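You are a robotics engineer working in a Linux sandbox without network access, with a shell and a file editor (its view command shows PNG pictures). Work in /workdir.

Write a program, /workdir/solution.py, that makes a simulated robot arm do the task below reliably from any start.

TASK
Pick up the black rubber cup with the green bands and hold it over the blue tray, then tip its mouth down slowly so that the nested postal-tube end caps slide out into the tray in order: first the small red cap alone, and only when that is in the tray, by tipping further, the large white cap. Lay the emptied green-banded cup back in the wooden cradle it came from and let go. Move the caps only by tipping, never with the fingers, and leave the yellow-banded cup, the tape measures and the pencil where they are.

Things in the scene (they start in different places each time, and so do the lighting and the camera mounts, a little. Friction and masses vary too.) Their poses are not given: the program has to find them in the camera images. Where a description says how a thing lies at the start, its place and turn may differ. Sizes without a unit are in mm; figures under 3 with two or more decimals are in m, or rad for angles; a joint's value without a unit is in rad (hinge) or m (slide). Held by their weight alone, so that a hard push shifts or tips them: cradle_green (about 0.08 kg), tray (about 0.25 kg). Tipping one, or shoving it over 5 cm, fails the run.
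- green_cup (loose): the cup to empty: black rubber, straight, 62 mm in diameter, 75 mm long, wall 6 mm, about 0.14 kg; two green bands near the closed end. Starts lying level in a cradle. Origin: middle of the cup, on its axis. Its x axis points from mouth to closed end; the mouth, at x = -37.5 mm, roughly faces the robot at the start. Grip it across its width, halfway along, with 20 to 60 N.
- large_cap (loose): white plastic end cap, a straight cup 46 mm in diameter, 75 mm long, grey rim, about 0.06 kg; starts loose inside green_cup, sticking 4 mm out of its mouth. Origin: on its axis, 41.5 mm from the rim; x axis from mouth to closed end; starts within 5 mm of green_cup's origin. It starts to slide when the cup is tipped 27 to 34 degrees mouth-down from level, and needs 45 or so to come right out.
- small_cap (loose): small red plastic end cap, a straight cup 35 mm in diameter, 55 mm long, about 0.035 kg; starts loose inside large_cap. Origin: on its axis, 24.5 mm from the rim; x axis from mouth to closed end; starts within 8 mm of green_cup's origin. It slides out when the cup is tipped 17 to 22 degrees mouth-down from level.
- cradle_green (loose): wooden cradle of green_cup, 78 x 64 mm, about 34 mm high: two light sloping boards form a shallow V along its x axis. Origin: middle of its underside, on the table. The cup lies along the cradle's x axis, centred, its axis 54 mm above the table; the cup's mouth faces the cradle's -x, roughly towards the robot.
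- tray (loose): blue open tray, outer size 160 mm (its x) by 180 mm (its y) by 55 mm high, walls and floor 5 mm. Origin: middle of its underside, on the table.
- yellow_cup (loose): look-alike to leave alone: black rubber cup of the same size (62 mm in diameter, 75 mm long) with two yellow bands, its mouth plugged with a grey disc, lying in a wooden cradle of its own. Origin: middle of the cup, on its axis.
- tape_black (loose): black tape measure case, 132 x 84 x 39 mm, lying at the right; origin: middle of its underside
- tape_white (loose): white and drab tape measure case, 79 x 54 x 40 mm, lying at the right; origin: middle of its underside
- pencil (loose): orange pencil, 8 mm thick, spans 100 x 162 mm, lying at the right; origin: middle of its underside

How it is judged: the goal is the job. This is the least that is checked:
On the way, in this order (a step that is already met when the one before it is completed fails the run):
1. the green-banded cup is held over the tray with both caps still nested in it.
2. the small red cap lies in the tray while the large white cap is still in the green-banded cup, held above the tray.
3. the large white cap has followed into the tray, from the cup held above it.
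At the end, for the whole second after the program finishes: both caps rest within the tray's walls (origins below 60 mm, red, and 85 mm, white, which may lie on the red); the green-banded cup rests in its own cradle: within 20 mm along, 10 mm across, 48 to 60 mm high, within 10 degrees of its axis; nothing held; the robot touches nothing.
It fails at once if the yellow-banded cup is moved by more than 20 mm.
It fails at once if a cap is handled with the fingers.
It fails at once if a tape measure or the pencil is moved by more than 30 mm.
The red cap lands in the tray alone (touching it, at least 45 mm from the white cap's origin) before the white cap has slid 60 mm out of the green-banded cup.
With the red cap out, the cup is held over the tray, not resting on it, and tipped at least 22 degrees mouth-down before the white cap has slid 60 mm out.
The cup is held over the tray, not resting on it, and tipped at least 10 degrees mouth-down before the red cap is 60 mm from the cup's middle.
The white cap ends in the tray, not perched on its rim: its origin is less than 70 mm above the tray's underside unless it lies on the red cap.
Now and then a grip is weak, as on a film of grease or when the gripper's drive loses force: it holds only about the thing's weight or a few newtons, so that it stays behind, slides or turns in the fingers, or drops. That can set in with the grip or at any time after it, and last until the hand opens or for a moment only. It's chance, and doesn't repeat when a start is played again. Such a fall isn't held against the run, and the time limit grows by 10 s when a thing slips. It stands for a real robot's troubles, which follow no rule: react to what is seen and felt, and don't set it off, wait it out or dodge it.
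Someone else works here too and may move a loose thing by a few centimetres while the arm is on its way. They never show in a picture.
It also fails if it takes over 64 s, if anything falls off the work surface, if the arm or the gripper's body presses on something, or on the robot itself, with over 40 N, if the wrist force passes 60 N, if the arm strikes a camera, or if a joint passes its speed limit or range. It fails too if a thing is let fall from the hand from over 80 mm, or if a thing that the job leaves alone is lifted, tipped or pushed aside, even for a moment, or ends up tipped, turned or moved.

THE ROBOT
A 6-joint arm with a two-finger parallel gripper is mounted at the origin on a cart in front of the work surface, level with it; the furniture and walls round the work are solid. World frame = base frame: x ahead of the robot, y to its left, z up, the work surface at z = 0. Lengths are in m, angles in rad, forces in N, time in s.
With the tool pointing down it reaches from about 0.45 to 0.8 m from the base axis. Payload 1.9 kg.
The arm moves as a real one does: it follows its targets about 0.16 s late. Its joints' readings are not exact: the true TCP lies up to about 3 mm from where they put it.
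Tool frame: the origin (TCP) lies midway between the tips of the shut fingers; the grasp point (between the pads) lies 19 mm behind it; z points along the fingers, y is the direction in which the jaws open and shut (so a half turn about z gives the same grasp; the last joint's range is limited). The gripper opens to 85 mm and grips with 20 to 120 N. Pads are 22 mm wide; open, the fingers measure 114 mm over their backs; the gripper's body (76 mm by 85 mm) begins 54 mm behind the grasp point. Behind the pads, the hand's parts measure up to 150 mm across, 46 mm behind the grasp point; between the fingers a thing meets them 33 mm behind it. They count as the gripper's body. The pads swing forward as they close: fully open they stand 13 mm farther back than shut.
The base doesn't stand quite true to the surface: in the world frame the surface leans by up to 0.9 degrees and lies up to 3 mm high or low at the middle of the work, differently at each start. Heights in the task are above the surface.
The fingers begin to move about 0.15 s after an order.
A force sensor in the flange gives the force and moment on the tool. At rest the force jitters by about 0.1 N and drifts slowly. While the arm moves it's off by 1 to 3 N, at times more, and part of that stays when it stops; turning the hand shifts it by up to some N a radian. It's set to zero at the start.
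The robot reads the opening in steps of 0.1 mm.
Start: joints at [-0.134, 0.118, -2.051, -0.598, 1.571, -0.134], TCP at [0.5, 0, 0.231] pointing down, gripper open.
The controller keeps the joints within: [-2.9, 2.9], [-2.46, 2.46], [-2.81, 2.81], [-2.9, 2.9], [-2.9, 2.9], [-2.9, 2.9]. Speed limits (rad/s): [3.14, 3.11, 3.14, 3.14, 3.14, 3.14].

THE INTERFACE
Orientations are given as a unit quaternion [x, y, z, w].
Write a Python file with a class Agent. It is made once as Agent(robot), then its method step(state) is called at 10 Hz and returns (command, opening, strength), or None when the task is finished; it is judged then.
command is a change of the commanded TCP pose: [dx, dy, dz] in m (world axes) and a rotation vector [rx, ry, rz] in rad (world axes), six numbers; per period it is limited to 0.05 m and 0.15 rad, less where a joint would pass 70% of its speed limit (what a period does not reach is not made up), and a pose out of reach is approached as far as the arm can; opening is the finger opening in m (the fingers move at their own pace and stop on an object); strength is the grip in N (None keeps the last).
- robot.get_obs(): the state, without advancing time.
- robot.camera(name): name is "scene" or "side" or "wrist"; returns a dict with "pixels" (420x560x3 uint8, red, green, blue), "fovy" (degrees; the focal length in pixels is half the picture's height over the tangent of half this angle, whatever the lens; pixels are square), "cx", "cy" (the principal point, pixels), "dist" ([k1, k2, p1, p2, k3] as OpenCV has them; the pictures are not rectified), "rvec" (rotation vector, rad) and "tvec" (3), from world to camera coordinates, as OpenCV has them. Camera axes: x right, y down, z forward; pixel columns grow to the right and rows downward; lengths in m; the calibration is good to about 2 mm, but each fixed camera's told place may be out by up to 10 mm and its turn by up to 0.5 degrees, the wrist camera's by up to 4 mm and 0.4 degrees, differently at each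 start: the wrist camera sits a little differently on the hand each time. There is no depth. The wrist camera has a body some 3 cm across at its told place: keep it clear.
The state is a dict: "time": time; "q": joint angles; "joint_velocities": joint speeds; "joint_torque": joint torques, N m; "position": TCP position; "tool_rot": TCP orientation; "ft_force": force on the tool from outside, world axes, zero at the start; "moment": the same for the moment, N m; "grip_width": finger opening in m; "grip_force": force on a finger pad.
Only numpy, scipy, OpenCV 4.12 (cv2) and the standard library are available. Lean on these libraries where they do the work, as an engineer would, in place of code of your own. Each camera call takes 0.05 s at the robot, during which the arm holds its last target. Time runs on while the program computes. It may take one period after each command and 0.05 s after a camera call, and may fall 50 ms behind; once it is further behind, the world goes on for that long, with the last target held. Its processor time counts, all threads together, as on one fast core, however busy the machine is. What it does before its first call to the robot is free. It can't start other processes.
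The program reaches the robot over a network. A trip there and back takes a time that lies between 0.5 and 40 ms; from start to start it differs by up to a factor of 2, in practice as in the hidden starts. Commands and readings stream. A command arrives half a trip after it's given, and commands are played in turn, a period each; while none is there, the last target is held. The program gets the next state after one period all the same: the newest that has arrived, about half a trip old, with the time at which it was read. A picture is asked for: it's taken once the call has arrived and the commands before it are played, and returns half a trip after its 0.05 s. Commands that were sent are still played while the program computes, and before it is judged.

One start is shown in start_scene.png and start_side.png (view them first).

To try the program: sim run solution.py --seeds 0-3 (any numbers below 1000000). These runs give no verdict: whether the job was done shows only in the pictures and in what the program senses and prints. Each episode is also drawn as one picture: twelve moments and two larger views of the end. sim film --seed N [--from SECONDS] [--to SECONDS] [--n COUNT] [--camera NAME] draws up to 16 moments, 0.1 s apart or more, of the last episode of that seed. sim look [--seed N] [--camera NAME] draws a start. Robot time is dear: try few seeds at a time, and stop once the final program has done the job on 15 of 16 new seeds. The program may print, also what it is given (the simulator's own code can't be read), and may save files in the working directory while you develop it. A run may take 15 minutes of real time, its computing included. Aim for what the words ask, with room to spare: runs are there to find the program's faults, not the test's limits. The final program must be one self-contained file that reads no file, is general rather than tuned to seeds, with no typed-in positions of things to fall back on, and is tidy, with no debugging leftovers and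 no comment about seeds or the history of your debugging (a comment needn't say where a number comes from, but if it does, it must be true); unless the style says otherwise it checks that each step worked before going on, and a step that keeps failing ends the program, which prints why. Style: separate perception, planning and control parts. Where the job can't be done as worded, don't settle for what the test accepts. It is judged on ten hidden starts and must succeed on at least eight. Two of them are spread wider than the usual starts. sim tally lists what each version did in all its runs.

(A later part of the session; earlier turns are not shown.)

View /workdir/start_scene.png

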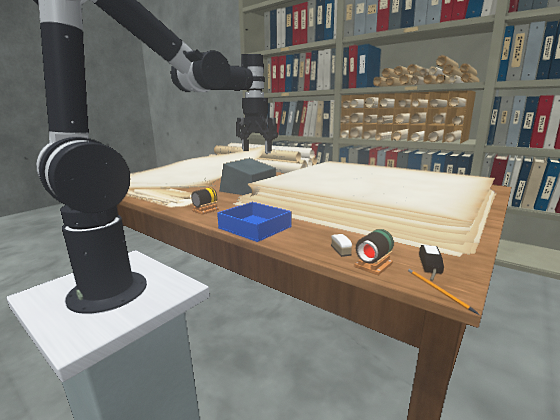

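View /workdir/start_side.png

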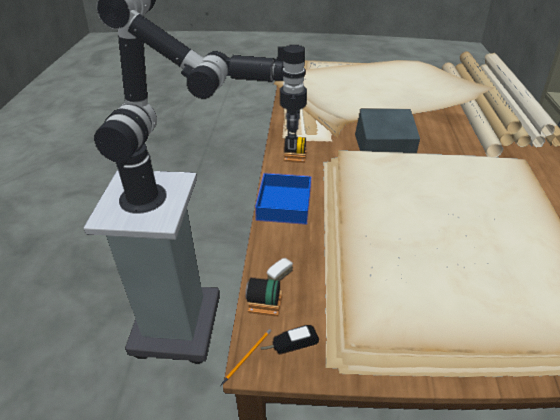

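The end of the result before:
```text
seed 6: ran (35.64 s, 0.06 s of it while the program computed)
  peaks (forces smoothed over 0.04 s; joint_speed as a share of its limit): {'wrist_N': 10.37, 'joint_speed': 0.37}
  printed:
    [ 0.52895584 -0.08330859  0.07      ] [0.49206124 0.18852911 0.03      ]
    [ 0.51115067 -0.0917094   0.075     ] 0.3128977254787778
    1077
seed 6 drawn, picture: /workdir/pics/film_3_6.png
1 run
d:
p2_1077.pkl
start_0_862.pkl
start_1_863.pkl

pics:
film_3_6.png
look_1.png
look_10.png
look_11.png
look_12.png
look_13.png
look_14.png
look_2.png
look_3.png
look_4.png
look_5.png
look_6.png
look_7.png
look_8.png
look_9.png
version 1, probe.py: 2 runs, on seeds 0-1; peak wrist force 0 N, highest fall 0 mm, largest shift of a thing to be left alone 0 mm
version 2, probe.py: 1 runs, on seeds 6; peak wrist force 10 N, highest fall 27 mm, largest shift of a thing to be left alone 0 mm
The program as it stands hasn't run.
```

```bash
cd /workdir; cat > show.py <<'E'
import sys,cv2,numpy as np,pickle
log,pics=pickle.load(open(sys.argv[1],'rb'))
def sheet(ims,n,out):
    while len(ims)%n: ims.append(ims[0]*0)
    cv2.imwrite(out,np.vstack([np.hstack(ims[i:i+n]) for i in range(0,len(ims),n)]))
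def lab(im,t):
    im=np.ascontiguousarray(im[...,::-1]);cv2.putText(im,t,(5,20),0,.6,(255,0,255),2);return im
sheet([lab(c['wrist']['pixels'],t) for t,s,c in pics[:12]],3,'o.png')
sheet([lab(c['wrist']['pixels'],t) for t,s,c in pics[12:]],4,'o1.png')
sheet([lab(np.hstack([cv2.resize(c['side']['pixels'][80:220,220:340],None,fx=2.5,fy=2.5),cv2.resize(c['scene']['pixels'][110:250,150:270],None,fx=2.5,fy=2.5)]),t) for t,s,c in pics[11:]],3,'o2.png')
np.set_printoptions(precision=3,suppress=True,linewidth=200)
for t,s,c in pics: print(t,round(s['time'],1),s['q'],s['position'],s['ft_force'],s['moment'],s['grip_width'],round(s['grip_force'],1))
E
python3 show.py d/p2_1077.pkl
```

View /workdir/o.png

View /workdir/o1.png

View /workdir/o2.png

```text
start 0.2 [-0.134  0.118 -2.051 -0.598  1.571 -0.134] [0.5   0.    0.231] [ 0.117 -0.126  0.041] [ 0.012  0.001 -0.004] 0.085347 0.0
tray 2.4 [ 0.238  0.244 -2.023 -0.698  1.571  0.239] [0.492 0.188 0.201] [-0.285 -0.259 -0.031] [-0.018  0.015 -0.005] 0.08502 0.0
cup high 5.0 [-0.298  0.193 -2.093 -0.716  1.57  -0.298] [ 0.499 -0.083  0.201] [-0.563  0.412  0.087] [ 0.01   0.018 -0.012] 0.08502 0.0
cup low 6.9 [-0.307  0.422 -2.156 -1.009  1.571 -0.62 ] [ 0.511 -0.092  0.121] [-1.532  0.168  0.15 ] [-0.003  0.042 -0.052] 0.08502 0.0
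grasp 8.8 [-0.307  0.682 -2.194 -1.306  1.571 -0.62 ] [ 0.511 -0.092  0.038] [-1.353  0.648  0.491] [-0.005  0.045 -0.051] 0.08502 0.0
closed 10.4 [-0.307  0.682 -2.194 -1.308  1.572 -0.62 ] [ 0.512 -0.092  0.038] [-1.173  1.016  6.541] [ 0.245  0.022 -0.058] 0.061149 42.0
lift 12.3 [-0.307  0.368 -2.136 -0.933  1.572 -0.62 ] [ 0.511 -0.092  0.14 ] [-1.51   0.312 -2.569] [ 0.002  0.063 -0.051] 0.061040000000000004 43.4
back 13.7 [-0.332  0.289 -2.269 -0.988  1.572 -0.645] [ 0.471 -0.092  0.14 ] [-0.754 -0.103 -2.501] [-0.01   0.041 -0.025] 0.061040000000000004 43.4
tray held 16.4 [ 0.253  0.176 -2.115 -0.721  1.57   0.253] [0.462 0.188 0.2  ] [-0.335 -0.423 -1.938] [-0.023  0.027  0.003] 0.061040000000000004 43.4
tray yaw 19.0 [ 0.239  0.333 -2.083 -0.844  1.569  1.81 ] [0.492 0.188 0.16 ] [ 1.441 -4.516 -2.182] [-0.116 -0.051  0.101] 0.061040000000000004 43.4
tilt 12 21.0 [ 0.235  0.509 -2.149 -1.039  1.366  1.811] [0.492 0.14  0.089] [ 1.527 -4.652 -1.451] [ 0.1   -0.036  0.097] 0.061040000000000004 43.4
tilt 16 21.9 [ 0.261  0.513 -2.129 -0.998  1.3    1.842] [0.492 0.139 0.089] [ 2.06  -5.021 -1.622] [ 0.14  -0.039  0.12 ] 0.061040000000000004 43.4
tilt 19 22.9 [ 0.28   0.517 -2.112 -0.963  1.252  1.866] [0.492 0.138 0.089] [ 1.639 -5.057 -1.912] [ 0.199 -0.038  0.114] 0.061040000000000004 43.4
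tilt 22 23.9 [ 0.298  0.521 -2.095 -0.927  1.204  1.891] [0.492 0.137 0.09 ] [ 1.736 -5.093 -1.058] [ 0.216 -0.035  0.142] 0.060931000000000006 43.4
tilt 24 24.8 [ 0.31   0.524 -2.083 -0.901  1.172  1.908] [0.492 0.137 0.09 ] [ 1.746 -5.4   -1.107] [ 0.24  -0.042  0.135] 0.060931000000000006 43.4
tilt 24 25.8 [ 0.31   0.524 -2.083 -0.901  1.172  1.908] [0.492 0.137 0.09 ] [ 1.769 -5.421 -1.052] [ 0.237 -0.035  0.132] 0.060931000000000006 43.4
tilt 30 27.0 [ 0.343  0.504 -2.035 -0.776  1.08   1.963] [0.492 0.135 0.103] [ 1.812 -5.289 -1.18 ] [ 0.34  -0.035  0.128] 0.060931000000000006 43.4
tilt 35 28.0 [ 0.369  0.516 -1.998 -0.696  1.006  2.012] [0.492 0.134 0.104] [ 1.521 -5.196 -0.794] [ 0.415 -0.018  0.143] 0.060931000000000006 43.4
tilt 40 28.9 [ 0.393  0.531 -1.957 -0.606  0.934  2.067] [0.492 0.133 0.105] [ 1.666 -5.427 -0.254] [ 0.405 -0.026  0.155] 0.060822 43.3
tilt 45 29.9 [ 0.415  0.547 -1.911 -0.504  0.866  2.128] [0.492 0.131 0.106] [ 1.727 -5.159  0.226] [ 0.476 -0.023  0.145] 0.060822 43.3
tilt 50 30.9 [ 0.434  0.567 -1.857 -0.388  0.802  2.196] [0.492 0.13  0.107] [ 1.968 -5.208  0.235] [ 0.527 -0.011  0.159] 0.060822 43.3
tilt 55 31.8 [ 0.451  0.591 -1.794 -0.256  0.741  2.273] [0.492 0.13  0.108] [ 1.357 -5.255  0.16 ] [ 0.562 -0.015  0.162] 0.060822 43.3
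tilt 0 34.3 [ 0.154  0.387 -2.17  -0.986  1.569  1.725] [0.492 0.144 0.128] [ 2.233 -4.527 -1.61 ] [-0.135 -0.062  0.078] 0.060822 43.4
```

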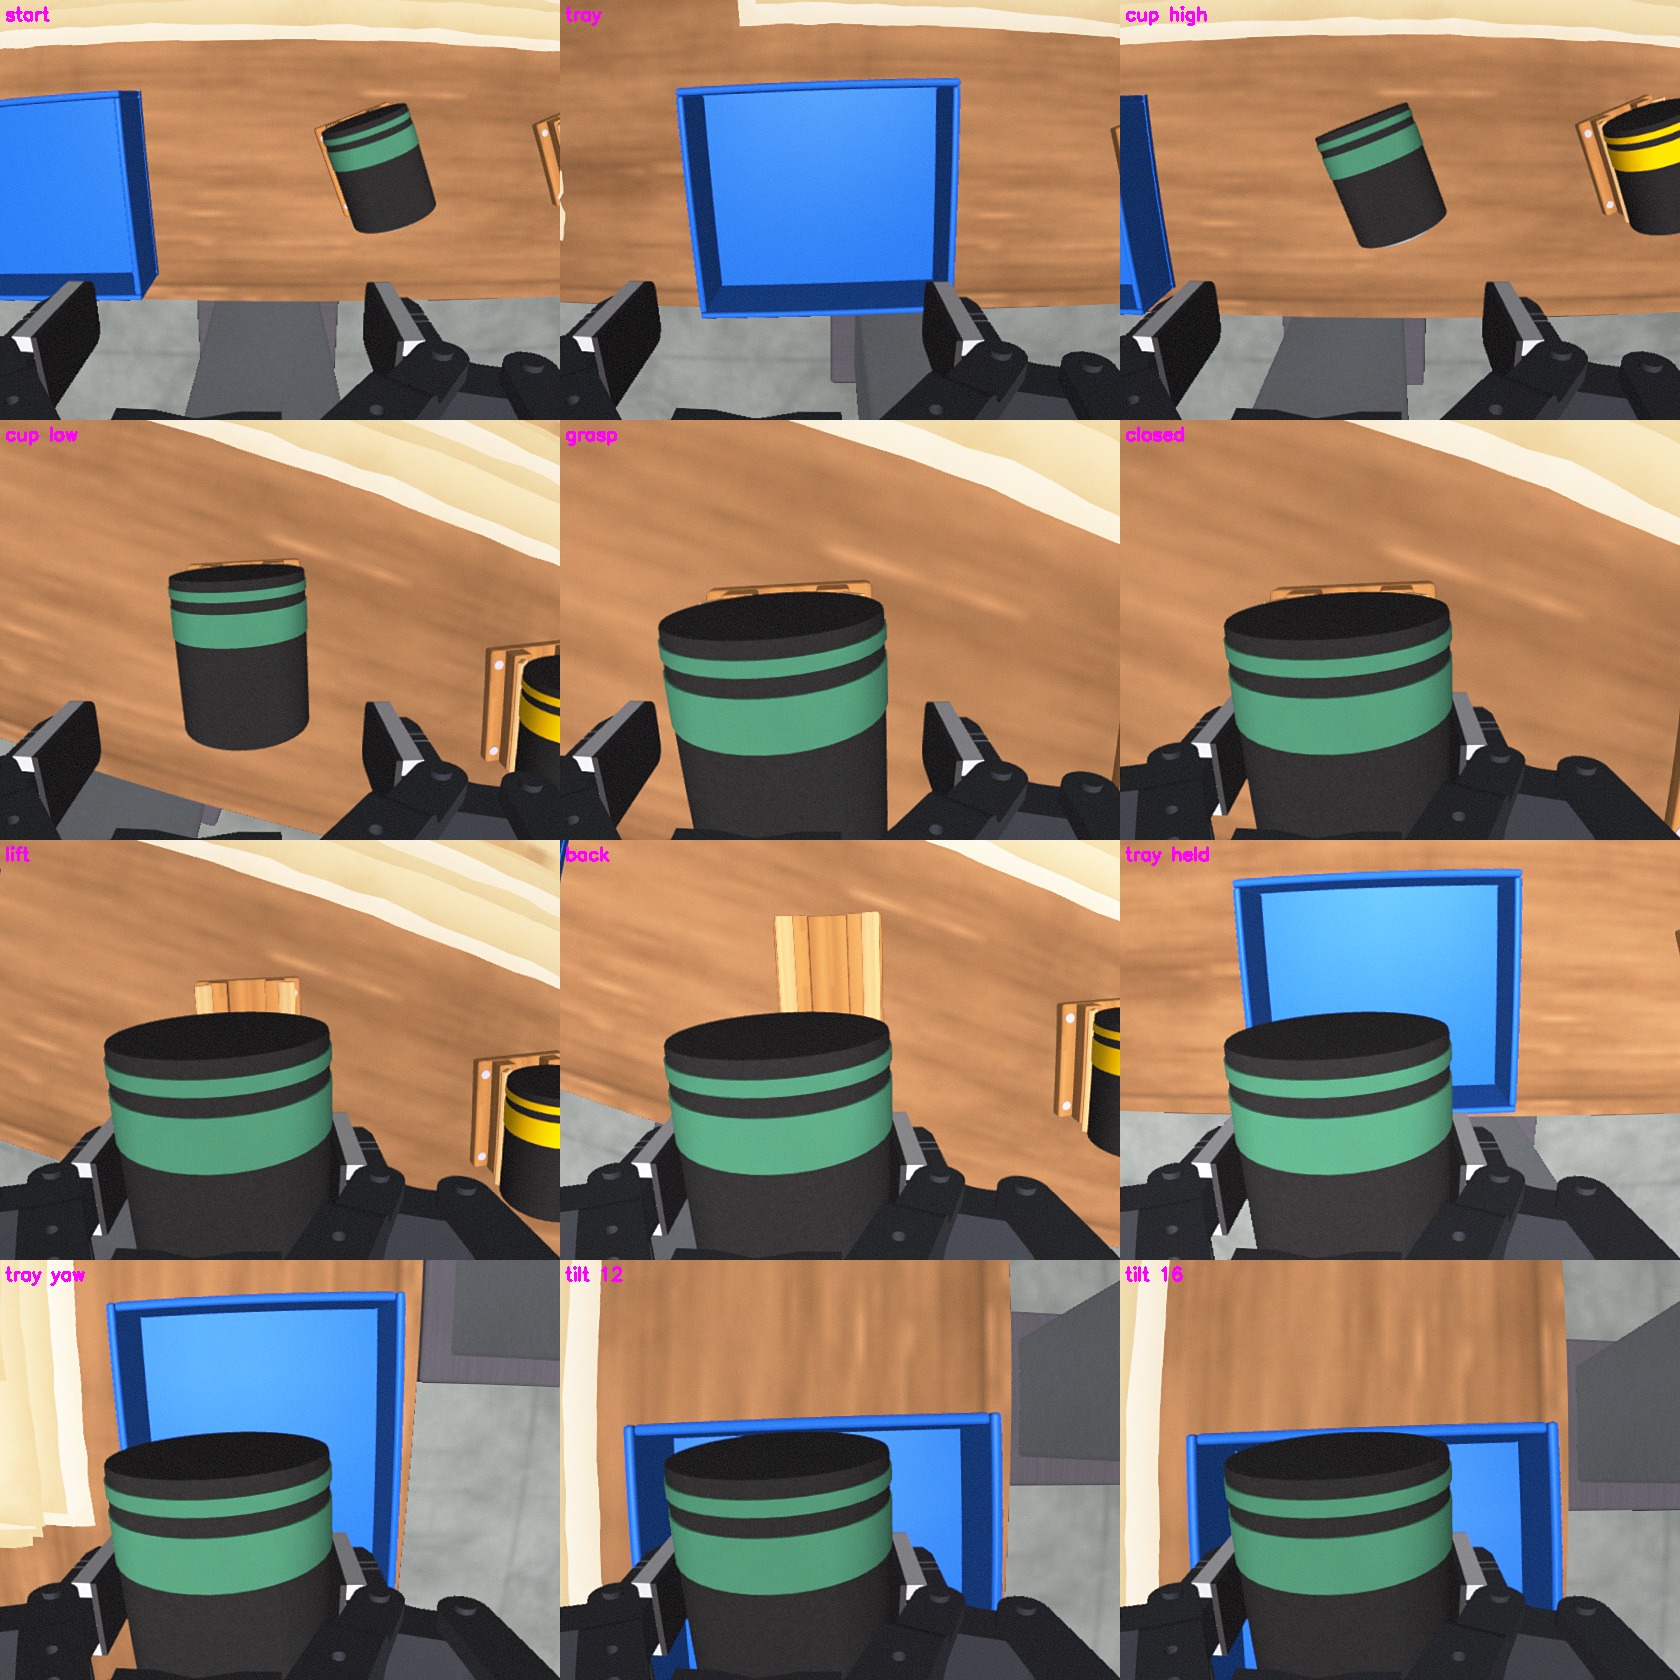

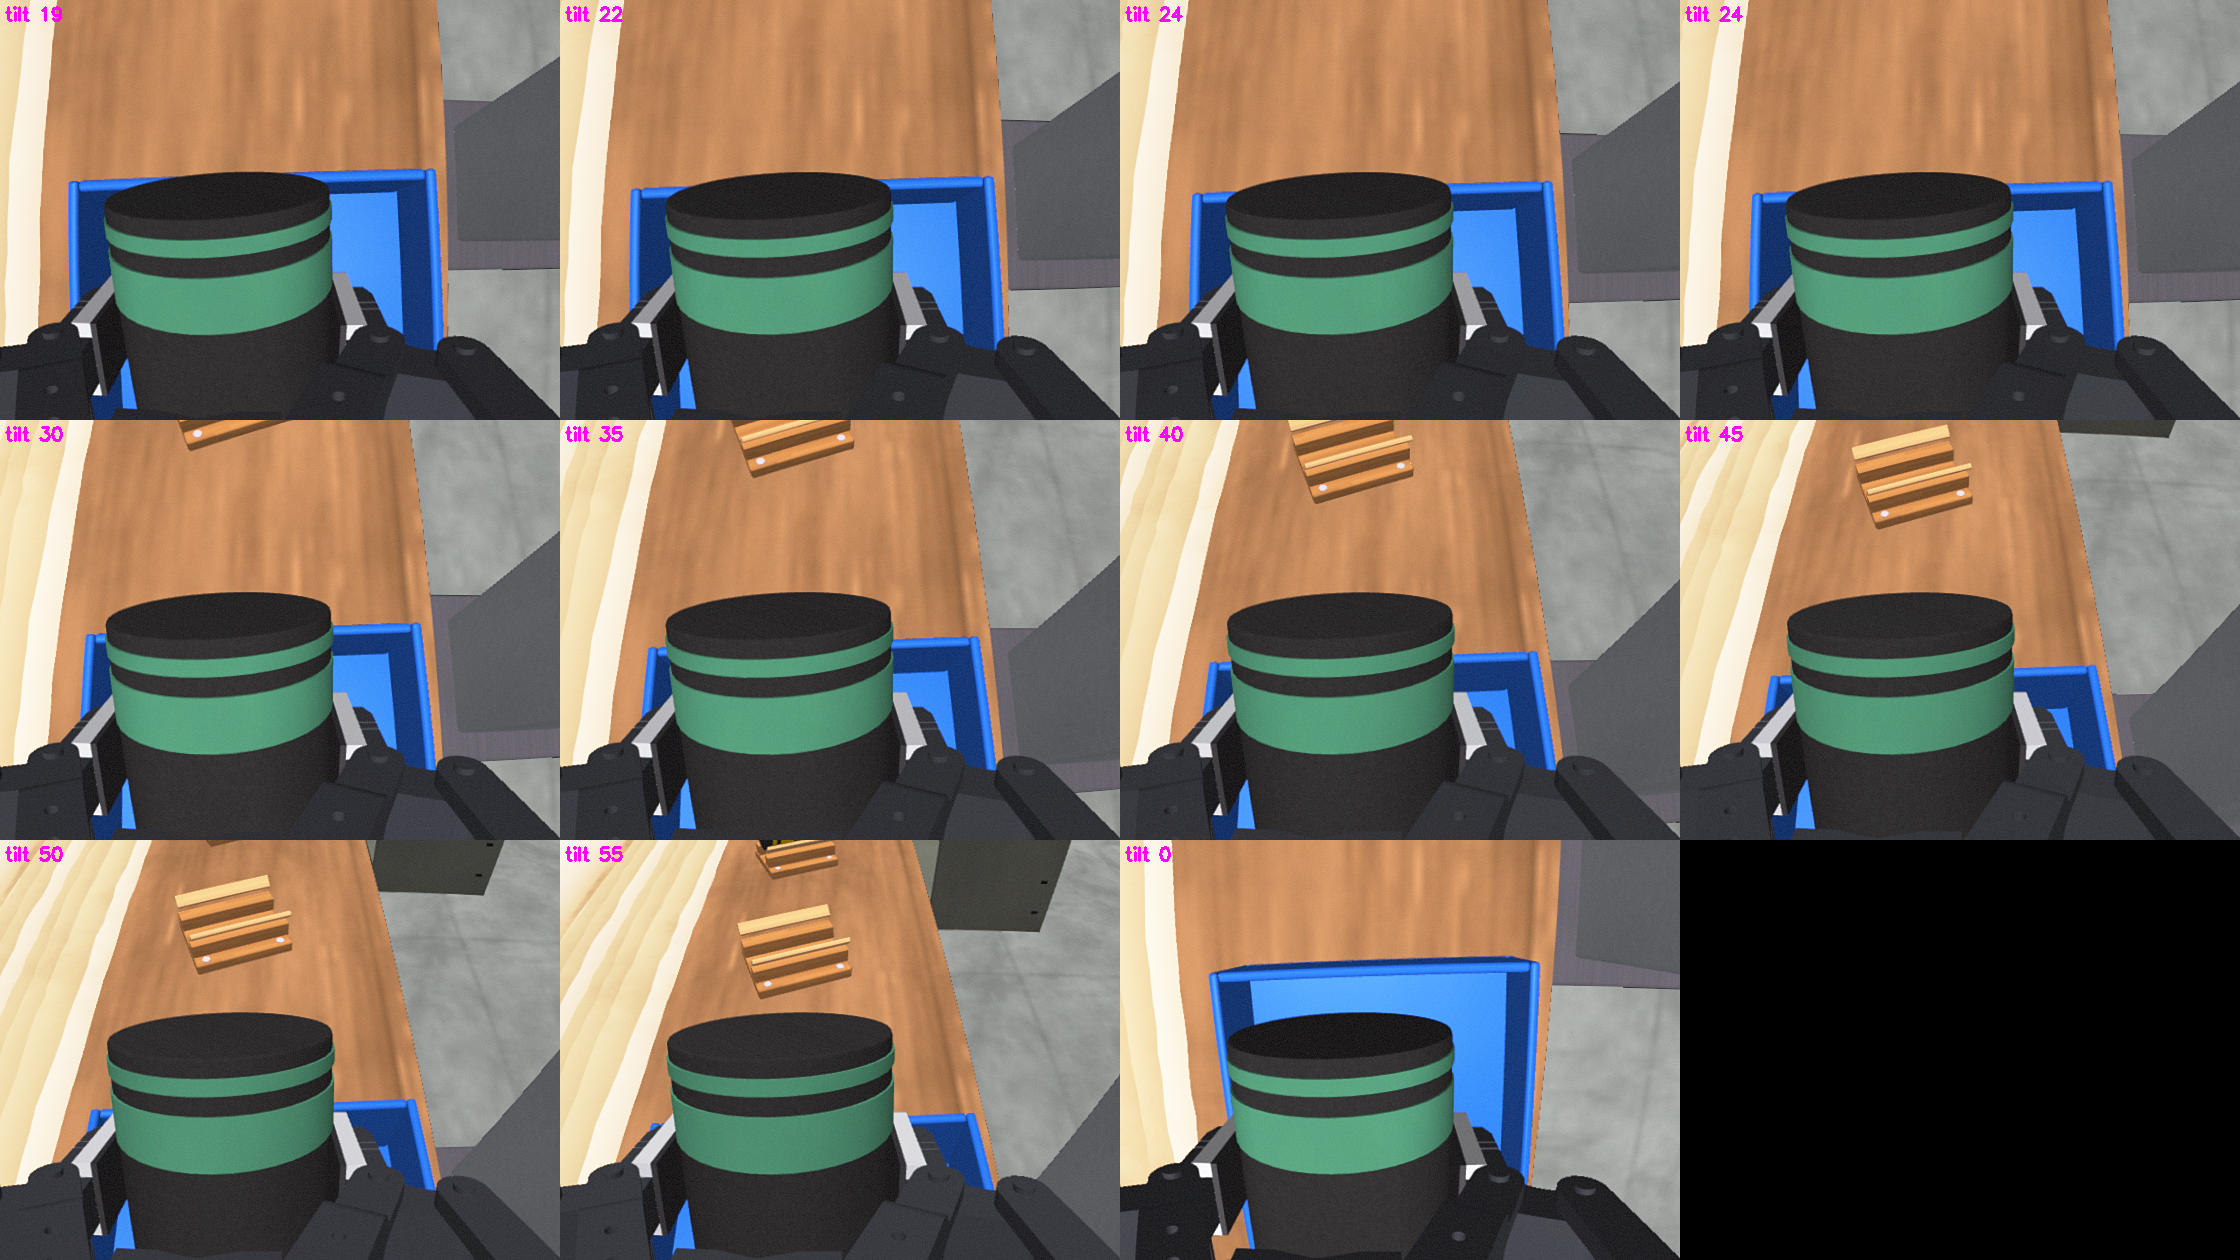

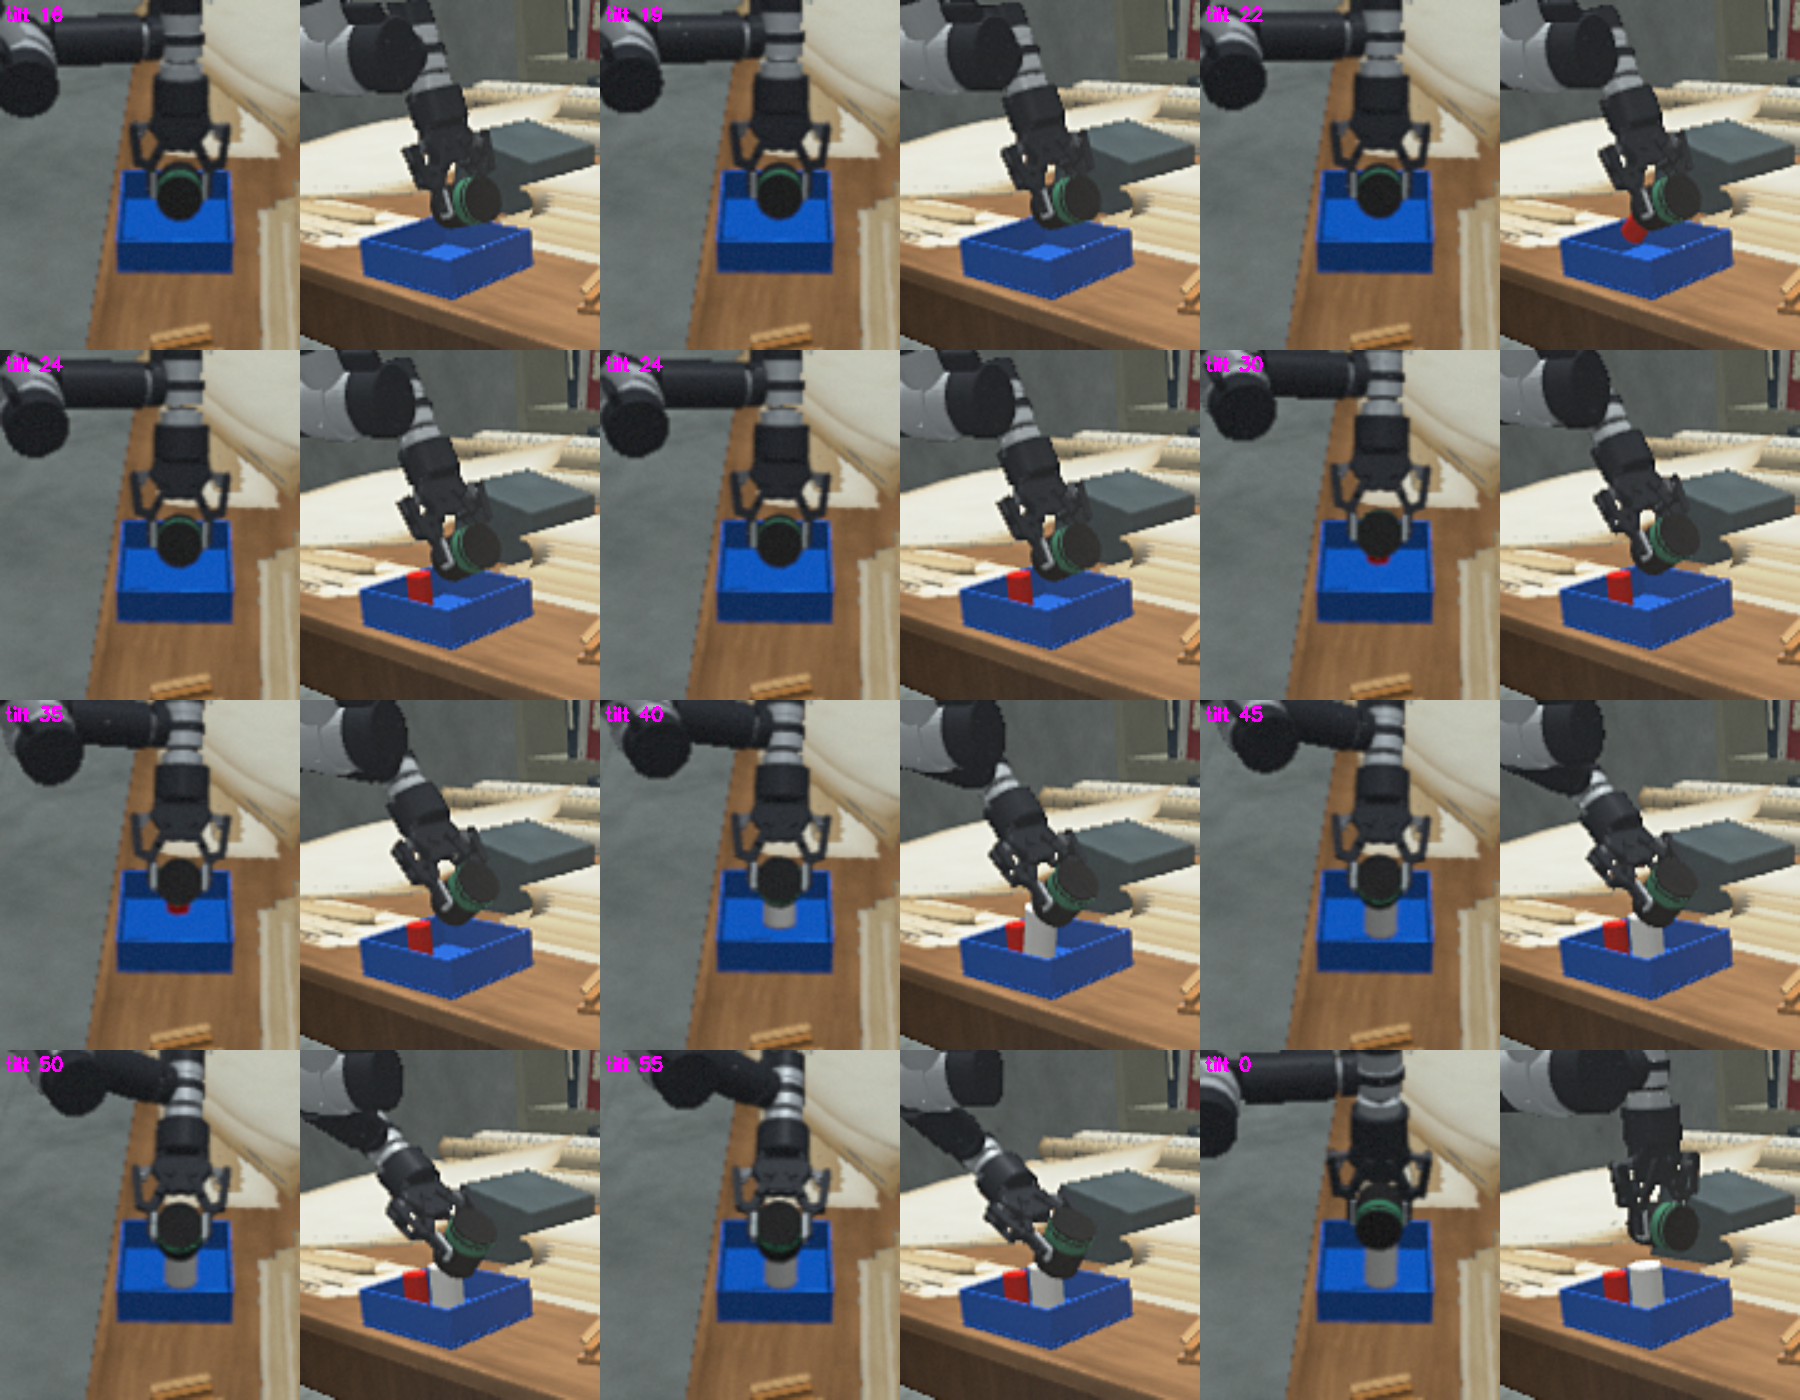

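```bash
cd /workdir; cat > kin.py <<'E'
import numpy as np,pickle
from scipy.spatial.transform import Rotation as R
from scipy.optimize import least_squares
import itertools
np.set_printoptions(precision=3,suppress=True,linewidth=200)
log,pics=pickle.load(open('d/p2_1077.pkl','rb'))
Q=np.array([s['q'] for s in log]);P=np.array([s['position'] for s in log]);T=R.from_quat([s['tool_rot'] for s in log])
def rots(Q,sg):
    Q=np.atleast_2d(Q)*sg
    e=lambda a,v:R.from_euler(a,v[:,None])
    r1=e('z',Q[:,0]);r2=r1*e('y',Q[:,1]);r3=r2*e('y',Q[:,2]);r4=r3*e('y',Q[:,3]);r5=r4*e('z',Q[:,4]-sg[4]*np.pi/2);r6=r5*e('x',Q[:,5])
    return r1,r2,r3,r4,r5,r6*R.from_euler('y',-np.pi/2)*R.from_euler('x',np.pi)
err,sg=min(((rots(Q,np.array(s))[5]*T.inv()).magnitude().max(),s) for s in itertools.product([1,-1],repeat=6)); sg=np.array(sg);print(err,sg)
def cols(Q):
    r=rots(Q,sg); return np.stack([r[0].apply([0,0,1]),r[1].apply([0,0,1]),r[2].apply([0,0,1]),r[0].apply([0,1,0]),r[3].apply([0,0,1]),r[4].apply([1,0,0])],-1)
L=np.linalg.lstsq(cols(Q).reshape(-1,6),P.ravel(),rcond=None)[0];print(L*1000,abs(cols(Q)@L-P).max())
def ik(p,r,q):
    s=least_squares(lambda q:np.r_[(cols(q)@L)[0]-p,(rots(q,sg)[5]*r.inv()).as_rotvec()[0]*.2],q);return s.x,s.cost
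D=R.from_euler('x',np.pi)
for x,y in [(.46,-.25),(.46,-.15),(.46,0),(.46,.25),(.56,.3)]:
  for yaw in (-50,-65,-90,-120,90,120):
    q=Q[0]
    for k,a in [(.5,0),(1,0),(1,25),(1,50)]:
        r=R.from_euler('z',k*yaw,degrees=True)*R.from_euler('y',-a,degrees=True)*D
        q,c=ik(np.array([x,y,.1])+R.from_euler('z',yaw,degrees=True).apply([.05,0,0]),r,q)
    j4=cols(q)[0][:,:4]@L[:4]
    print(x,y,yaw,q,'J4 r,z',np.hypot(*j4[:2]).round(3),j4[2].round(3),c>1e-8)
for x in (.42,.45,.5):
    q,c=ik(np.array([x,0,.04]),D,Q[0]);print(x,q,cols(q)[0][:,:4]@L[:4])
for x in (.38,.40,.42,.45):
    q,c=ik(np.array([x,0,.16]),D,Q[0]);print(x,q,cols(q)[0][:,:4]@L[:4])
E
python3 kin.py
```

View /workdir/pics/film_3_6.png

```text
2.6953228297335757e-13 [ 1  1 -1  1  1  1]
[263.58 357.05 290.15  66.82 213.76 223.55] 5.551115123125783e-16
0.46 -0.25 -50 [-0.553  1.288 -2.122 -2.685  1.327  0.21 ] J4 r,z 0.274 0.084 False
0.46 -0.25 -65 [-0.485  1.241 -2.13  -2.56   1.089  0.454] J4 r,z 0.28 0.097 False
0.46 -0.25 -90 [-0.413  1.054 -2.192 -2.122  0.793  0.972] J4 r,z 0.288 0.151 False
0.46 -0.25 -120 [-0.396  0.659 -2.107 -1.045  0.708  1.768] J4 r,z 0.332 0.276 False
0.46 -0.25 90 [-0.792  0.583 -1.656  0.036  2.139 -2.577] J4 r,z 0.43 0.382 False
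0.46 -0.25 120 [-0.705  0.692 -1.364  0.358  1.831 -2.916] J4 r,z 0.489 0.403 False
0.46 -0.15 -50 [-0.322  1.302 -2.242 -2.767  1.159  0.376] J4 r,z 0.24 0.091 False
0.46 -0.15 -65 [-0.261  1.22  -2.273 -2.575  0.943  0.654] J4 r,z 0.245 0.114 False
0.46 -0.15 -90 [-0.208  0.917 -2.345 -1.933  0.723  1.254] J4 r,z 0.257 0.193 False
0.46 -0.15 -120 [-0.214  0.528 -2.12  -0.729  0.753  2.032] J4 r,z 0.324 0.317 False
0.46 -0.15 90 [-0.658  0.465 -1.93  -0.195  2.222 -2.448] J4 r,z 0.363 0.37 False
0.46 -0.15 120 [-0.571  0.565 -1.615  0.205  1.93  -2.821] J4 r,z 0.434 0.399 False
0.46 0 -50 [ 0.068  1.229 -2.353 -2.624  0.904  0.722] J4 r,z 0.223 0.121 False
0.46 0 -65 [ 0.104  1.048 -2.411 -2.259  0.761  1.078] J4 r,z 0.229 0.166 False
0.46 0 -90 [ 0.117  0.603 -2.342 -1.236  0.706  1.751] J4 r,z 0.268 0.273 False
0.46 0 -120 [ 0.073  0.465 -1.967 -0.271  0.884  2.384] J4 r,z 0.356 0.363 False
0.46 0 90 [-0.399  0.412 -2.249 -0.657  2.355 -2.151] J4 r,z 0.285 0.333 False
0.46 0 120 [-0.325  0.452 -1.872 -0.024  2.102 -2.626] J4 r,z 0.374 0.386 False
0.46 0.25 -50 [ 0.601  0.82  -2.199 -1.563  0.704  1.42 ] J4 r,z 0.304 0.219 False
0.46 0.25 -65 [ 0.599  0.641 -2.085 -0.965  0.714  1.821] J4 r,z 0.337 0.284 False
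0.46 0.25 -90 [ 0.566  0.59  -1.749 -0.2    0.868  2.35 ] J4 r,z 0.413 0.359 False
0.46 0.25 -120 [ 0.492  0.682 -1.412  0.269  1.155  2.762] J4 r,z 0.481 0.396 False
0.46 0.25 90 [ 0.133  0.845 -2.315 -1.745  2.433 -1.366] J4 r,z 0.27 0.21 False
0.46 0.25 120 [ 0.148  0.53  -2.028 -0.575  2.364 -2.121] J4 r,z 0.347 0.329 False
0.56 0.3 -50 [ 0.576  0.93  -1.783 -1.287  0.707  1.382] J4 r,z 0.412 0.213 False
0.56 0.3 -65 [ 0.576  0.819 -1.661 -0.745  0.71   1.786] J4 r,z 0.444 0.279 False
0.56 0.3 -90 [ 0.549  0.838 -1.26   0.03   0.859  2.332] J4 r,z 0.52 0.357 False
0.56 0.3 -120 [ 0.488  1.014 -0.753  0.594  1.152  2.759] J4 r,z 0.591 0.396 False
0.56 0.3 90 [ 0.195  0.945 -1.894 -1.496  2.421 -1.273] J4 r,z 0.382 0.196 False
0.56 0.3 120 [ 0.202  0.748 -1.613 -0.429  2.384 -2.05 ] J4 r,z 0.452 0.319 False
0.42 [-0.16   0.623 -2.544 -1.596  1.571 -0.16 ] [0.209 0.034 0.264]
0.45 [-0.149  0.626 -2.44  -1.495  1.571 -0.149] [0.239 0.032 0.264]
0.5 [-0.134  0.656 -2.263 -1.348  1.571 -0.134] [0.288 0.029 0.264]
0.38 [-0.177 -0.02  -2.546 -0.956  1.571 -0.177] [0.17  0.038 0.384]
0.4 [-0.168  0.036 -2.489 -0.955  1.571 -0.168] [0.189 0.036 0.384]
0.42 [-0.16   0.089 -2.43  -0.948  1.571 -0.16 ] [0.209 0.034 0.384]
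0.45 [-0.149  0.162 -2.338 -0.929  1.571 -0.149] [0.239 0.032 0.384]
```

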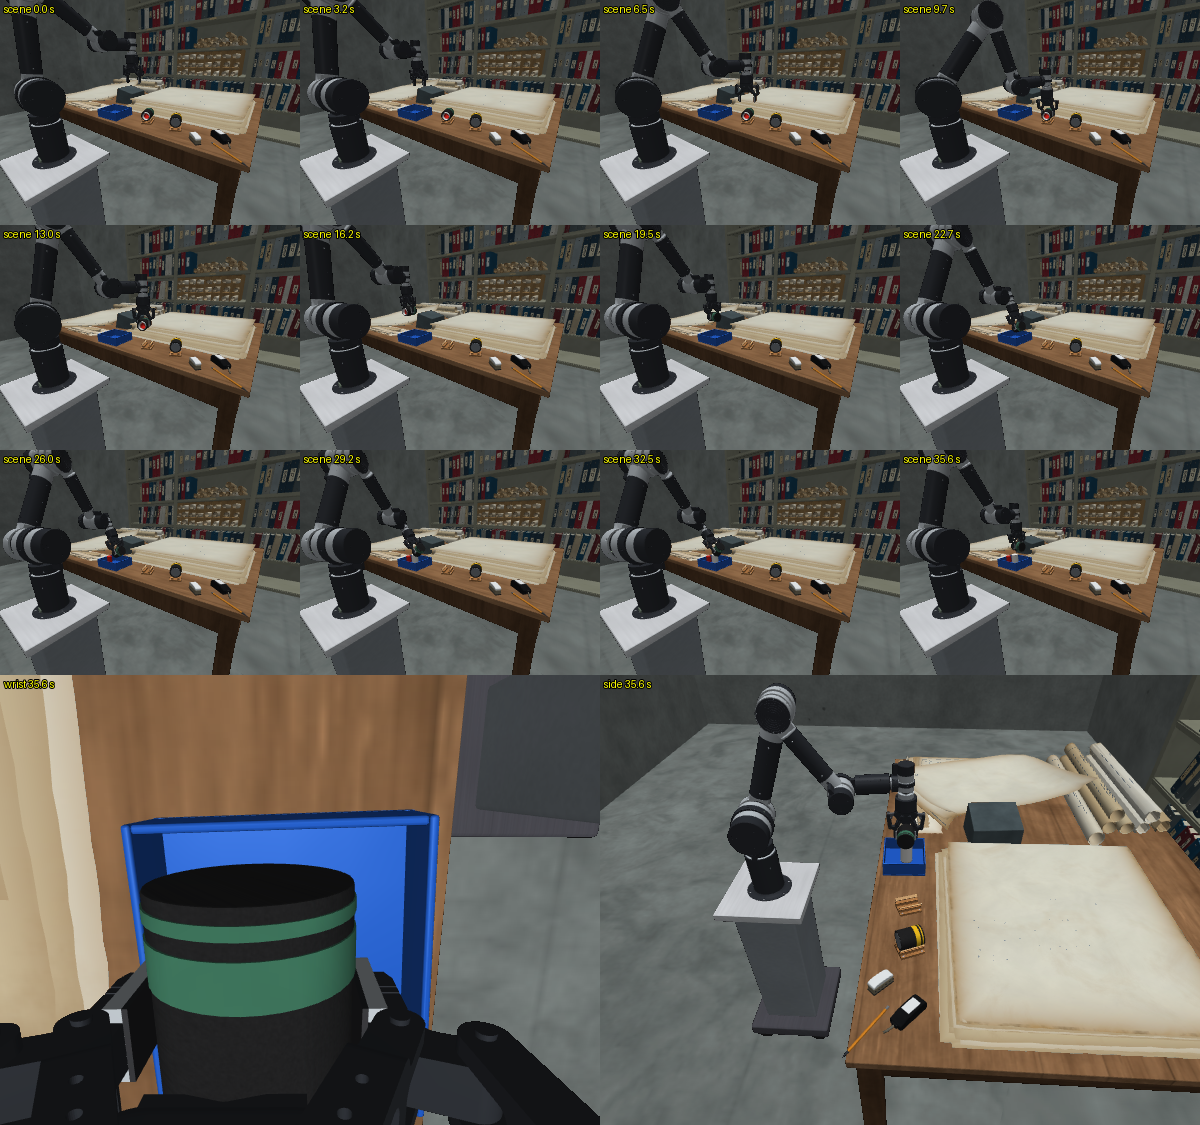

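```bash
cd /workdir; cat > perc.py <<'E'
"""Tip two nested caps out of the green-banded cup into the tray, red first.

A pose is an array [x, y, z, yaw, tilt]. For the cup, yaw is the heading of its
closed end and tilt is how far its mouth points down. The hand's pose is that of
a cup held squarely between the pads.
"""
from functools import cached_property

import cv2
import numpy as np
from scipy.ndimage import map_coordinates
from scipy.optimize import least_squares
from scipy.spatial.transform import Rotation

Z, YAW, TILT = 2, 3, 4
DEG = np.pi / 180

CUP_RADIUS = 0.031
CUP_HALF_LENGTH = 0.0375
CUP_REST_HEIGHT = 0.054
BAND_EDGES = np.array([0.010, 0.022, 0.026, 0.030])   # along the cup's axis
BAND_MIDDLE = 0.021
TRAY_HALF = np.array([0.080, 0.090])
TRAY_HEIGHT = 0.055
BOARD_HEIGHT = 0.031                 # light faces of the cradle's boards
BOARD_HALF_LENGTH = 0.039
BOARD_SPAN = (0.018, 0.029)          # across, from the cradle's middle
WORK_AREA = np.array([[0.33, -0.55], [0.75, 0.55]])


def wrap(angle):
    return (angle + np.pi) % (2 * np.pi) - np.pi


def heading(yaw):
    return np.array([np.cos(yaw), np.sin(yaw), 0.0])


def attitude(pose):
    return Rotation.from_euler("ZY", [pose[YAW], -pose[TILT]])


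def axis_of(pose):
    return heading(pose[YAW]) * np.cos(pose[TILT]) + [0, 0, np.sin(pose[TILT])]


def unit(vectors):
    return vectors / (np.linalg.norm(vectors, axis=-1, keepdims=True) + 1e-12)


def plan_view(points, pose):
    """Horizontal coordinates of world points along and across a pose."""
    c, s = np.cos(pose[YAW]), np.sin(pose[YAW])
    return (points[..., :2] - pose[:2]) @ np.array([[c, -s], [s, c]])


def outside_tray(points, tray):
    """How far points lie outside the tray's footprint; negative within it."""
    return (np.abs(plan_view(points, tray)) - TRAY_HALF).max(axis=-1)


# ------------------------------------------------------------------ perception

class View:
    """One calibrated picture and its colour masks."""

    def __init__(self, shot):
        self.rgb = np.ascontiguousarray(shot["pixels"])
        focal = self.rgb.shape[0] / 2 / np.tan(shot["fovy"] * DEG / 2)
        self.matrix = np.array([[focal, 0, shot["cx"]], [0, focal, shot["cy"]], [0, 0, 1]])
        self.dist, self.rvec, self.tvec = (
            np.array(shot[key], float) for key in ("dist", "rvec", "tvec"))
        self.rotation = cv2.Rodrigues(self.rvec)[0]
        self.origin = -self.rotation.T @ self.tvec

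    def project(self, points):
        pixels = cv2.projectPoints(points.reshape(-1, 1, 3), self.rvec, self.tvec,
                                   self.matrix, self.dist)[0]
        return pixels.reshape(points.shape[:-1] + (2,))

    def rays(self, mask):
        """Unit sight lines, in world axes, through the set pixels of a mask."""
        pixels = cv2.findNonZero(mask)
        if pixels is None:
            return np.zeros((0, 3))
        flat = cv2.undistortPoints(pixels.astype(float), self.matrix, self.dist)[:, 0]
        return unit(np.c_[flat, np.ones(len(flat))] @ self.rotation)

    def at_height(self, rays, z):
        return self.origin + rays * (z - self.origin[Z]) / np.minimum(rays[..., Z:], -1e-6)

    def miss(self, rays, point):
        """Distance at which sight lines pass a point."""
        return np.linalg.norm(np.cross(rays, point - self.origin), axis=-1)

    @cached_property
    def hsv(self):
        return cv2.cvtColor(cv2.GaussianBlur(self.rgb, (3, 3), 0.6), cv2.COLOR_RGB2HSV)

    @cached_property
    def green(self):
        chroma = self.hsv[..., 1] * (self.hsv[..., 2] / np.float32(255))
        return cv2.inRange(self.hsv, (60, 60, 35), (90, 255, 255)) * (chroma > 18)

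    @cached_property
    def blue(self):
        return cv2.inRange(self.hsv, (98, 100, 50), (125, 255, 255))

    @cached_property
    def red(self):
        return (cv2.inRange(self.hsv, (0, 130, 60), (5, 255, 255))
                | cv2.inRange(self.hsv, (168, 130, 60), (180, 255, 255)))

    @cached_property
    def white(self):
        return cv2.inRange(self.hsv, (0, 0, 85), (180, 60, 255))

    @cached_property
    def black(self):
        return cv2.inRange(self.hsv, (0, 0, 0), (180, 255, 85)) & ~self.blue & ~self.green


def sample(image, pixels):
    """A mask's or image's values at pixels, scaled to 0..1; NaN off the picture."""
    return map_coordinates(image, [pixels[..., 1], pixels[..., 0]], output=float,
                           order=1, cval=np.nan) / 255


def blobs(view, mask, z, min_area):
    """The mask's connected parts that lie over the work area, largest first."""
    _, labels, stats, _ = cv2.connectedComponentsWithStats(mask)
    areas = stats[1:, cv2.CC_STAT_AREA]
    for index in np.argsort(-areas):
        if areas[index] < min_area:
            return
        part = np.uint8(labels == index + 1)
        place = view.at_height(view.rays(part).mean(axis=0), z)[:2]
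        if np.all((WORK_AREA[0] < place) & (place < WORK_AREA[1])):
            yield part


def band_ray(view):
    """Sight line to the green bands, or None."""
    joined = cv2.morphologyEx(view.green, cv2.MORPH_CLOSE, np.ones((5, 5), np.uint8))
    part = next(blobs(view, joined, CUP_REST_HEIGHT, 15), None)
    return None if part is None else unit(view.rays(part).mean(axis=0))


def cup_edges(pose, eye):
    """Points of the cup's visible edges, in its own frame.

    Returns the points, the edges' directions, and a side for each point: +1 or -1
    where a band ends or begins along the axis, 0 on the outline.
    """
    eye = attitude(pose).inv().apply(eye - pose[:3])
    facing = np.arctan2(eye[2], eye[1])
    limb = np.arccos(min(CUP_RADIUS / np.hypot(eye[1], eye[2]), 0.95))
    near, far = np.linspace(-0.85, 0.85, 13) * limb, np.linspace(limb, 2 * np.pi - limb, 19)[1:-1]
    rows = [(x, a, side, 1) for x, side in zip(BAND_EDGES, (-1, 1, -1, 1)) for a in near]
    for end in (-CUP_HALF_LENGTH, CUP_HALF_LENGTH):
        rows += [(end, a, 0, 1) for a in (far if eye[0] / end > 1 else near)]
    rows += [(x, a, 0, 0) for x in np.linspace(-0.033, 0.033, 10) for a in (-limb, limb)]
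    x, angle, side, on_arc = np.array(rows).T
    cos, sin = np.cos(facing + angle), np.sin(facing + angle)
    return (np.c_[x, CUP_RADIUS * cos, CUP_RADIUS * sin],
            np.c_[1 - on_arc, -sin * on_arc, cos * on_arc], side)


def match_cup_edges(view, pose, reach):
    """Search across each predicted edge, up to `reach` metres, for the real one.

    Returns the matched model points, the pixels found, the search directions and
    the number of points that lie within the picture.
    """
    points, along, side = cup_edges(pose, view.origin)
    turn = attitude(pose)
    world = turn.apply(points) + pose[:3]
    outward = np.where(side[:, None] == 0, unit(points), side[:, None] * [1.0, 0, 0])
    pixels, ahead, beyond = view.project(
        np.stack([world, world + 1e-4 * turn.apply(along), world + 1e-4 * turn.apply(outward)]))
    normals = unit((ahead - pixels)[:, ::-1] * [1, -1])
    normals *= np.sign(np.sum(normals * (beyond - pixels), axis=1, keepdims=True))
    span = np.clip(round(reach * view.matrix[0, 0] / np.linalg.norm(pose[:3] - view.origin)), 3, 60)
    steps = np.arange(-span, span + 1.0)
    lines = pixels[:, None] + steps[:, None] * normals[:, None]
    body = cv2.morphologyEx(view.green | view.black, cv2.MORPH_CLOSE, np.ones((3, 3), np.uint8))
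    inside = np.where(side[:, None] == 0, sample(body, lines), sample(view.green, lines))
    gaps = np.where((inside[:, :-1] >= 0.5) & (inside[:, 1:] < 0.5), np.abs(steps[:-1] + 0.5), np.inf)
    row = np.flatnonzero(np.isfinite(gaps.min(axis=1)))
    col = gaps[row].argmin(axis=1)
    shift = steps[col] + (inside[row, col] - 0.5) / (inside[row, col] - inside[row, col + 1])
    return (points[row], pixels[row] + shift[:, None] * normals[row], normals[row],
            np.isfinite(inside[:, span]).sum())


def fit_cup(view, pose, reaches=(0.010, 0.006, 0.003, 0.002)):
    """Refine a cup pose; returns it with the share of its edges that were found."""
    for reach in reaches:
        points, found, normals, count = match_cup_edges(view, pose, reach)
        if len(points) < 25:
            return pose, 0.0

        def errors(trial):
            pixels = view.project(attitude(trial).apply(points) + trial[:3])
            return np.sum((pixels - found) * normals, axis=1)

        fit = least_squares(errors, pose, loss="cauchy", f_scale=400 * reach,
                            x_scale=[1, 1, 1, 30, 30], ftol=1e-3, max_nfev=8)
        pose = fit.x
    return pose, np.sum(np.abs(fit.fun) < 1.5) / max(count, 80)
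E
cat > t1.py <<'E'
import perc,pickle,time
from perc import *
np.set_printoptions(precision=4,suppress=True,linewidth=200)
log,pics=pickle.load(open('d/p2_1077.pkl','rb'))
V={t:View(c['wrist']) for t,s,c in pics}
p=np.array([.511,-.092,.054,.31,0])
for it in range(4):
  E=[]
  for t in ['start','cup high','cup low','grasp']:
    v=V[t];t0=time.time();q,s=fit_cup(v,p);dt=time.time()-t0
    xs=np.arange(0,.0375,.00005);g=sample(v.green,v.project(attitude(q).apply(np.c_[xs,0*xs,0*xs+.031])+q[:3]))>.5
    e=xs[np.flatnonzero(np.diff(g))];print(t,q,round(s,2),e,round(dt,3));E.append(e)
  perc.BAND_EDGES=np.mean(E,0)
ims=[]
for t in ['lift','back','tilt 55']:
    g=np.mgrid[-.06:.06:.00025,-.06:.06:.00025];q[4]=0
    P=attitude(q).apply(np.c_[-g[0].ravel(),-g[1].ravel(),np.full(g[0].size,-.023)])+q[:3]
    im=cv2.remap(V[t].rgb,V[t].project(P).reshape(480,480,2).astype('f4'),None,1)[...,::-1].copy()
    if t=='back': print(im[160,80:400:4,::-1].T); print(im[60:100:4,140,1])
    im[::40,::2]=0;im[::2,::40]=0;ims.append(im)
ims.append(cv2.resize(V['tilt 55'].rgb[50:170,170:290,::-1],(480,480),interpolation=2))
cv2.imwrite('o.png',np.hstack(ims))
for t,s,c in pics[-1:]:
  for col in ('red',):
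    v=View(c['scene']);m=v.red.copy();m[:180]=0;r=v.rays(m).mean(0);print(v.origin+r*(.492-v.origin[0])/r[0])
v=V['tray'];P=v.at_height(v.rays(v.blue),.055);print(cv2.minAreaRect(P[:,:2].astype('f4')))
E
python3 t1.py
```

View /workdir/o.png

```text
start [ 0.5132 -0.0903  0.0608  0.357  -0.0701] 0.78 [0.0066 0.0215 0.0256 0.0304] 0.026
cup high [ 0.5151 -0.0905  0.0649  0.3674 -0.0163] 0.69 [0.0073 0.022  0.0259 0.0306] 0.02
cup low [ 0.5137 -0.0909  0.0604  0.3691 -0.0693] 0.74 [0.0069 0.0213 0.0258 0.0302] 0.017
grasp [ 0.5138 -0.0908  0.0606  0.3677 -0.0632] 0.47 [0.0073 0.0215 0.0259 0.0303] 0.016
start [ 0.5133 -0.0903  0.0603  0.3544 -0.0718] 0.93 [0.0063 0.0214 0.0254 0.0301] 0.012
cup high [ 0.5153 -0.0902  0.0641  0.3637 -0.0146] 0.75 [0.0069 0.0217 0.0255 0.0303] 0.012
cup low [ 0.5137 -0.0908  0.0601  0.3681 -0.0689] 0.88 [0.0067 0.0212 0.0257 0.0301] 0.012
grasp [ 0.5136 -0.0909  0.0595  0.3718 -0.0605] 0.83 [0.0069 0.0213 0.0258 0.0302] 0.012
start [ 0.5133 -0.0903  0.0602  0.354  -0.0756] 0.89 [0.0061 0.0211 0.0252 0.0299] 0.011
cup high [ 0.5154 -0.0901  0.0632  0.3641 -0.0162] 0.77 [0.0066 0.0214 0.0254 0.0301] 0.012
cup low [ 0.5138 -0.0908  0.0598  0.3681 -0.0717] 0.84 [0.0065 0.021  0.0255 0.0299] 0.012
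grasp [ 0.5136 -0.0908  0.0592  0.3713 -0.0627] 0.83 [0.0067 0.0211 0.0256 0.03  ] 0.013
start [ 0.5134 -0.0902  0.0601  0.3534 -0.0797] 0.89 [0.0059 0.0209 0.0249 0.0297] 0.013
cup high [ 0.5155 -0.09    0.0627  0.3639 -0.0163] 0.76 [0.0064 0.0212 0.0252 0.0299] 0.014
cup low [ 0.5138 -0.0908  0.0595  0.3681 -0.0749] 0.84 [0.0062 0.0208 0.0253 0.0297] 0.014
grasp [ 0.5136 -0.0908  0.059   0.3715 -0.0655] 0.82 [0.0064 0.0209 0.0254 0.0298] 0.014
[[222 220 222 223 219 218 221 218 219 218 220 217 208 214 252 254 251 251 253 253 251 250 247 245 248 249 248 248 246 245 223 190 229 232 234 240 243 247 248 246 242 240 242 239 234 234 236 240 244
  246 248 226 213 245 243 245 247 248 249 248 248 248 251 252 251 251 251 254 254 228 228 198 200 195 193 193 194 192 190 191]
 [160 157 157 159 156 155 159 155 156 156 156 153 139 166 224 230 223 223 227 228 222 220 207 176 183 183 183 183 179 175 152 123 155 157 158 167 175 178 182 178 173 169 173 166 161 160 164 168 174
  177 184 150 141 174 171 175 182 183 182 181 210 215 221 226 222 221 220 234 230 161 152 140 139 135 133 136 133 135 131 134]
 [108 106 106 108 106 105 109 104 106 105 107 106  81 111 155 164 156 157 160 162 156 152 141  98 103 104 103 104 102  98  84  71  89  90  89  95  97  98 103  99  98  96  98  95  93  92  92  95  98
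  102 106  86  82  99  98  99 104 105 106 102 144 147 154 160 153 154 156 169 163  99  89  93  96  90  89  89  89  90  88  90]]
[146 147 148 146 147 151 150 150 151 145]
[ 0.492  -0.4007  0.1689]
((0.482516348361969, 0.18160825967788696), (0.1638460010290146, 0.1836770921945572), 1.8118605613708496)
```

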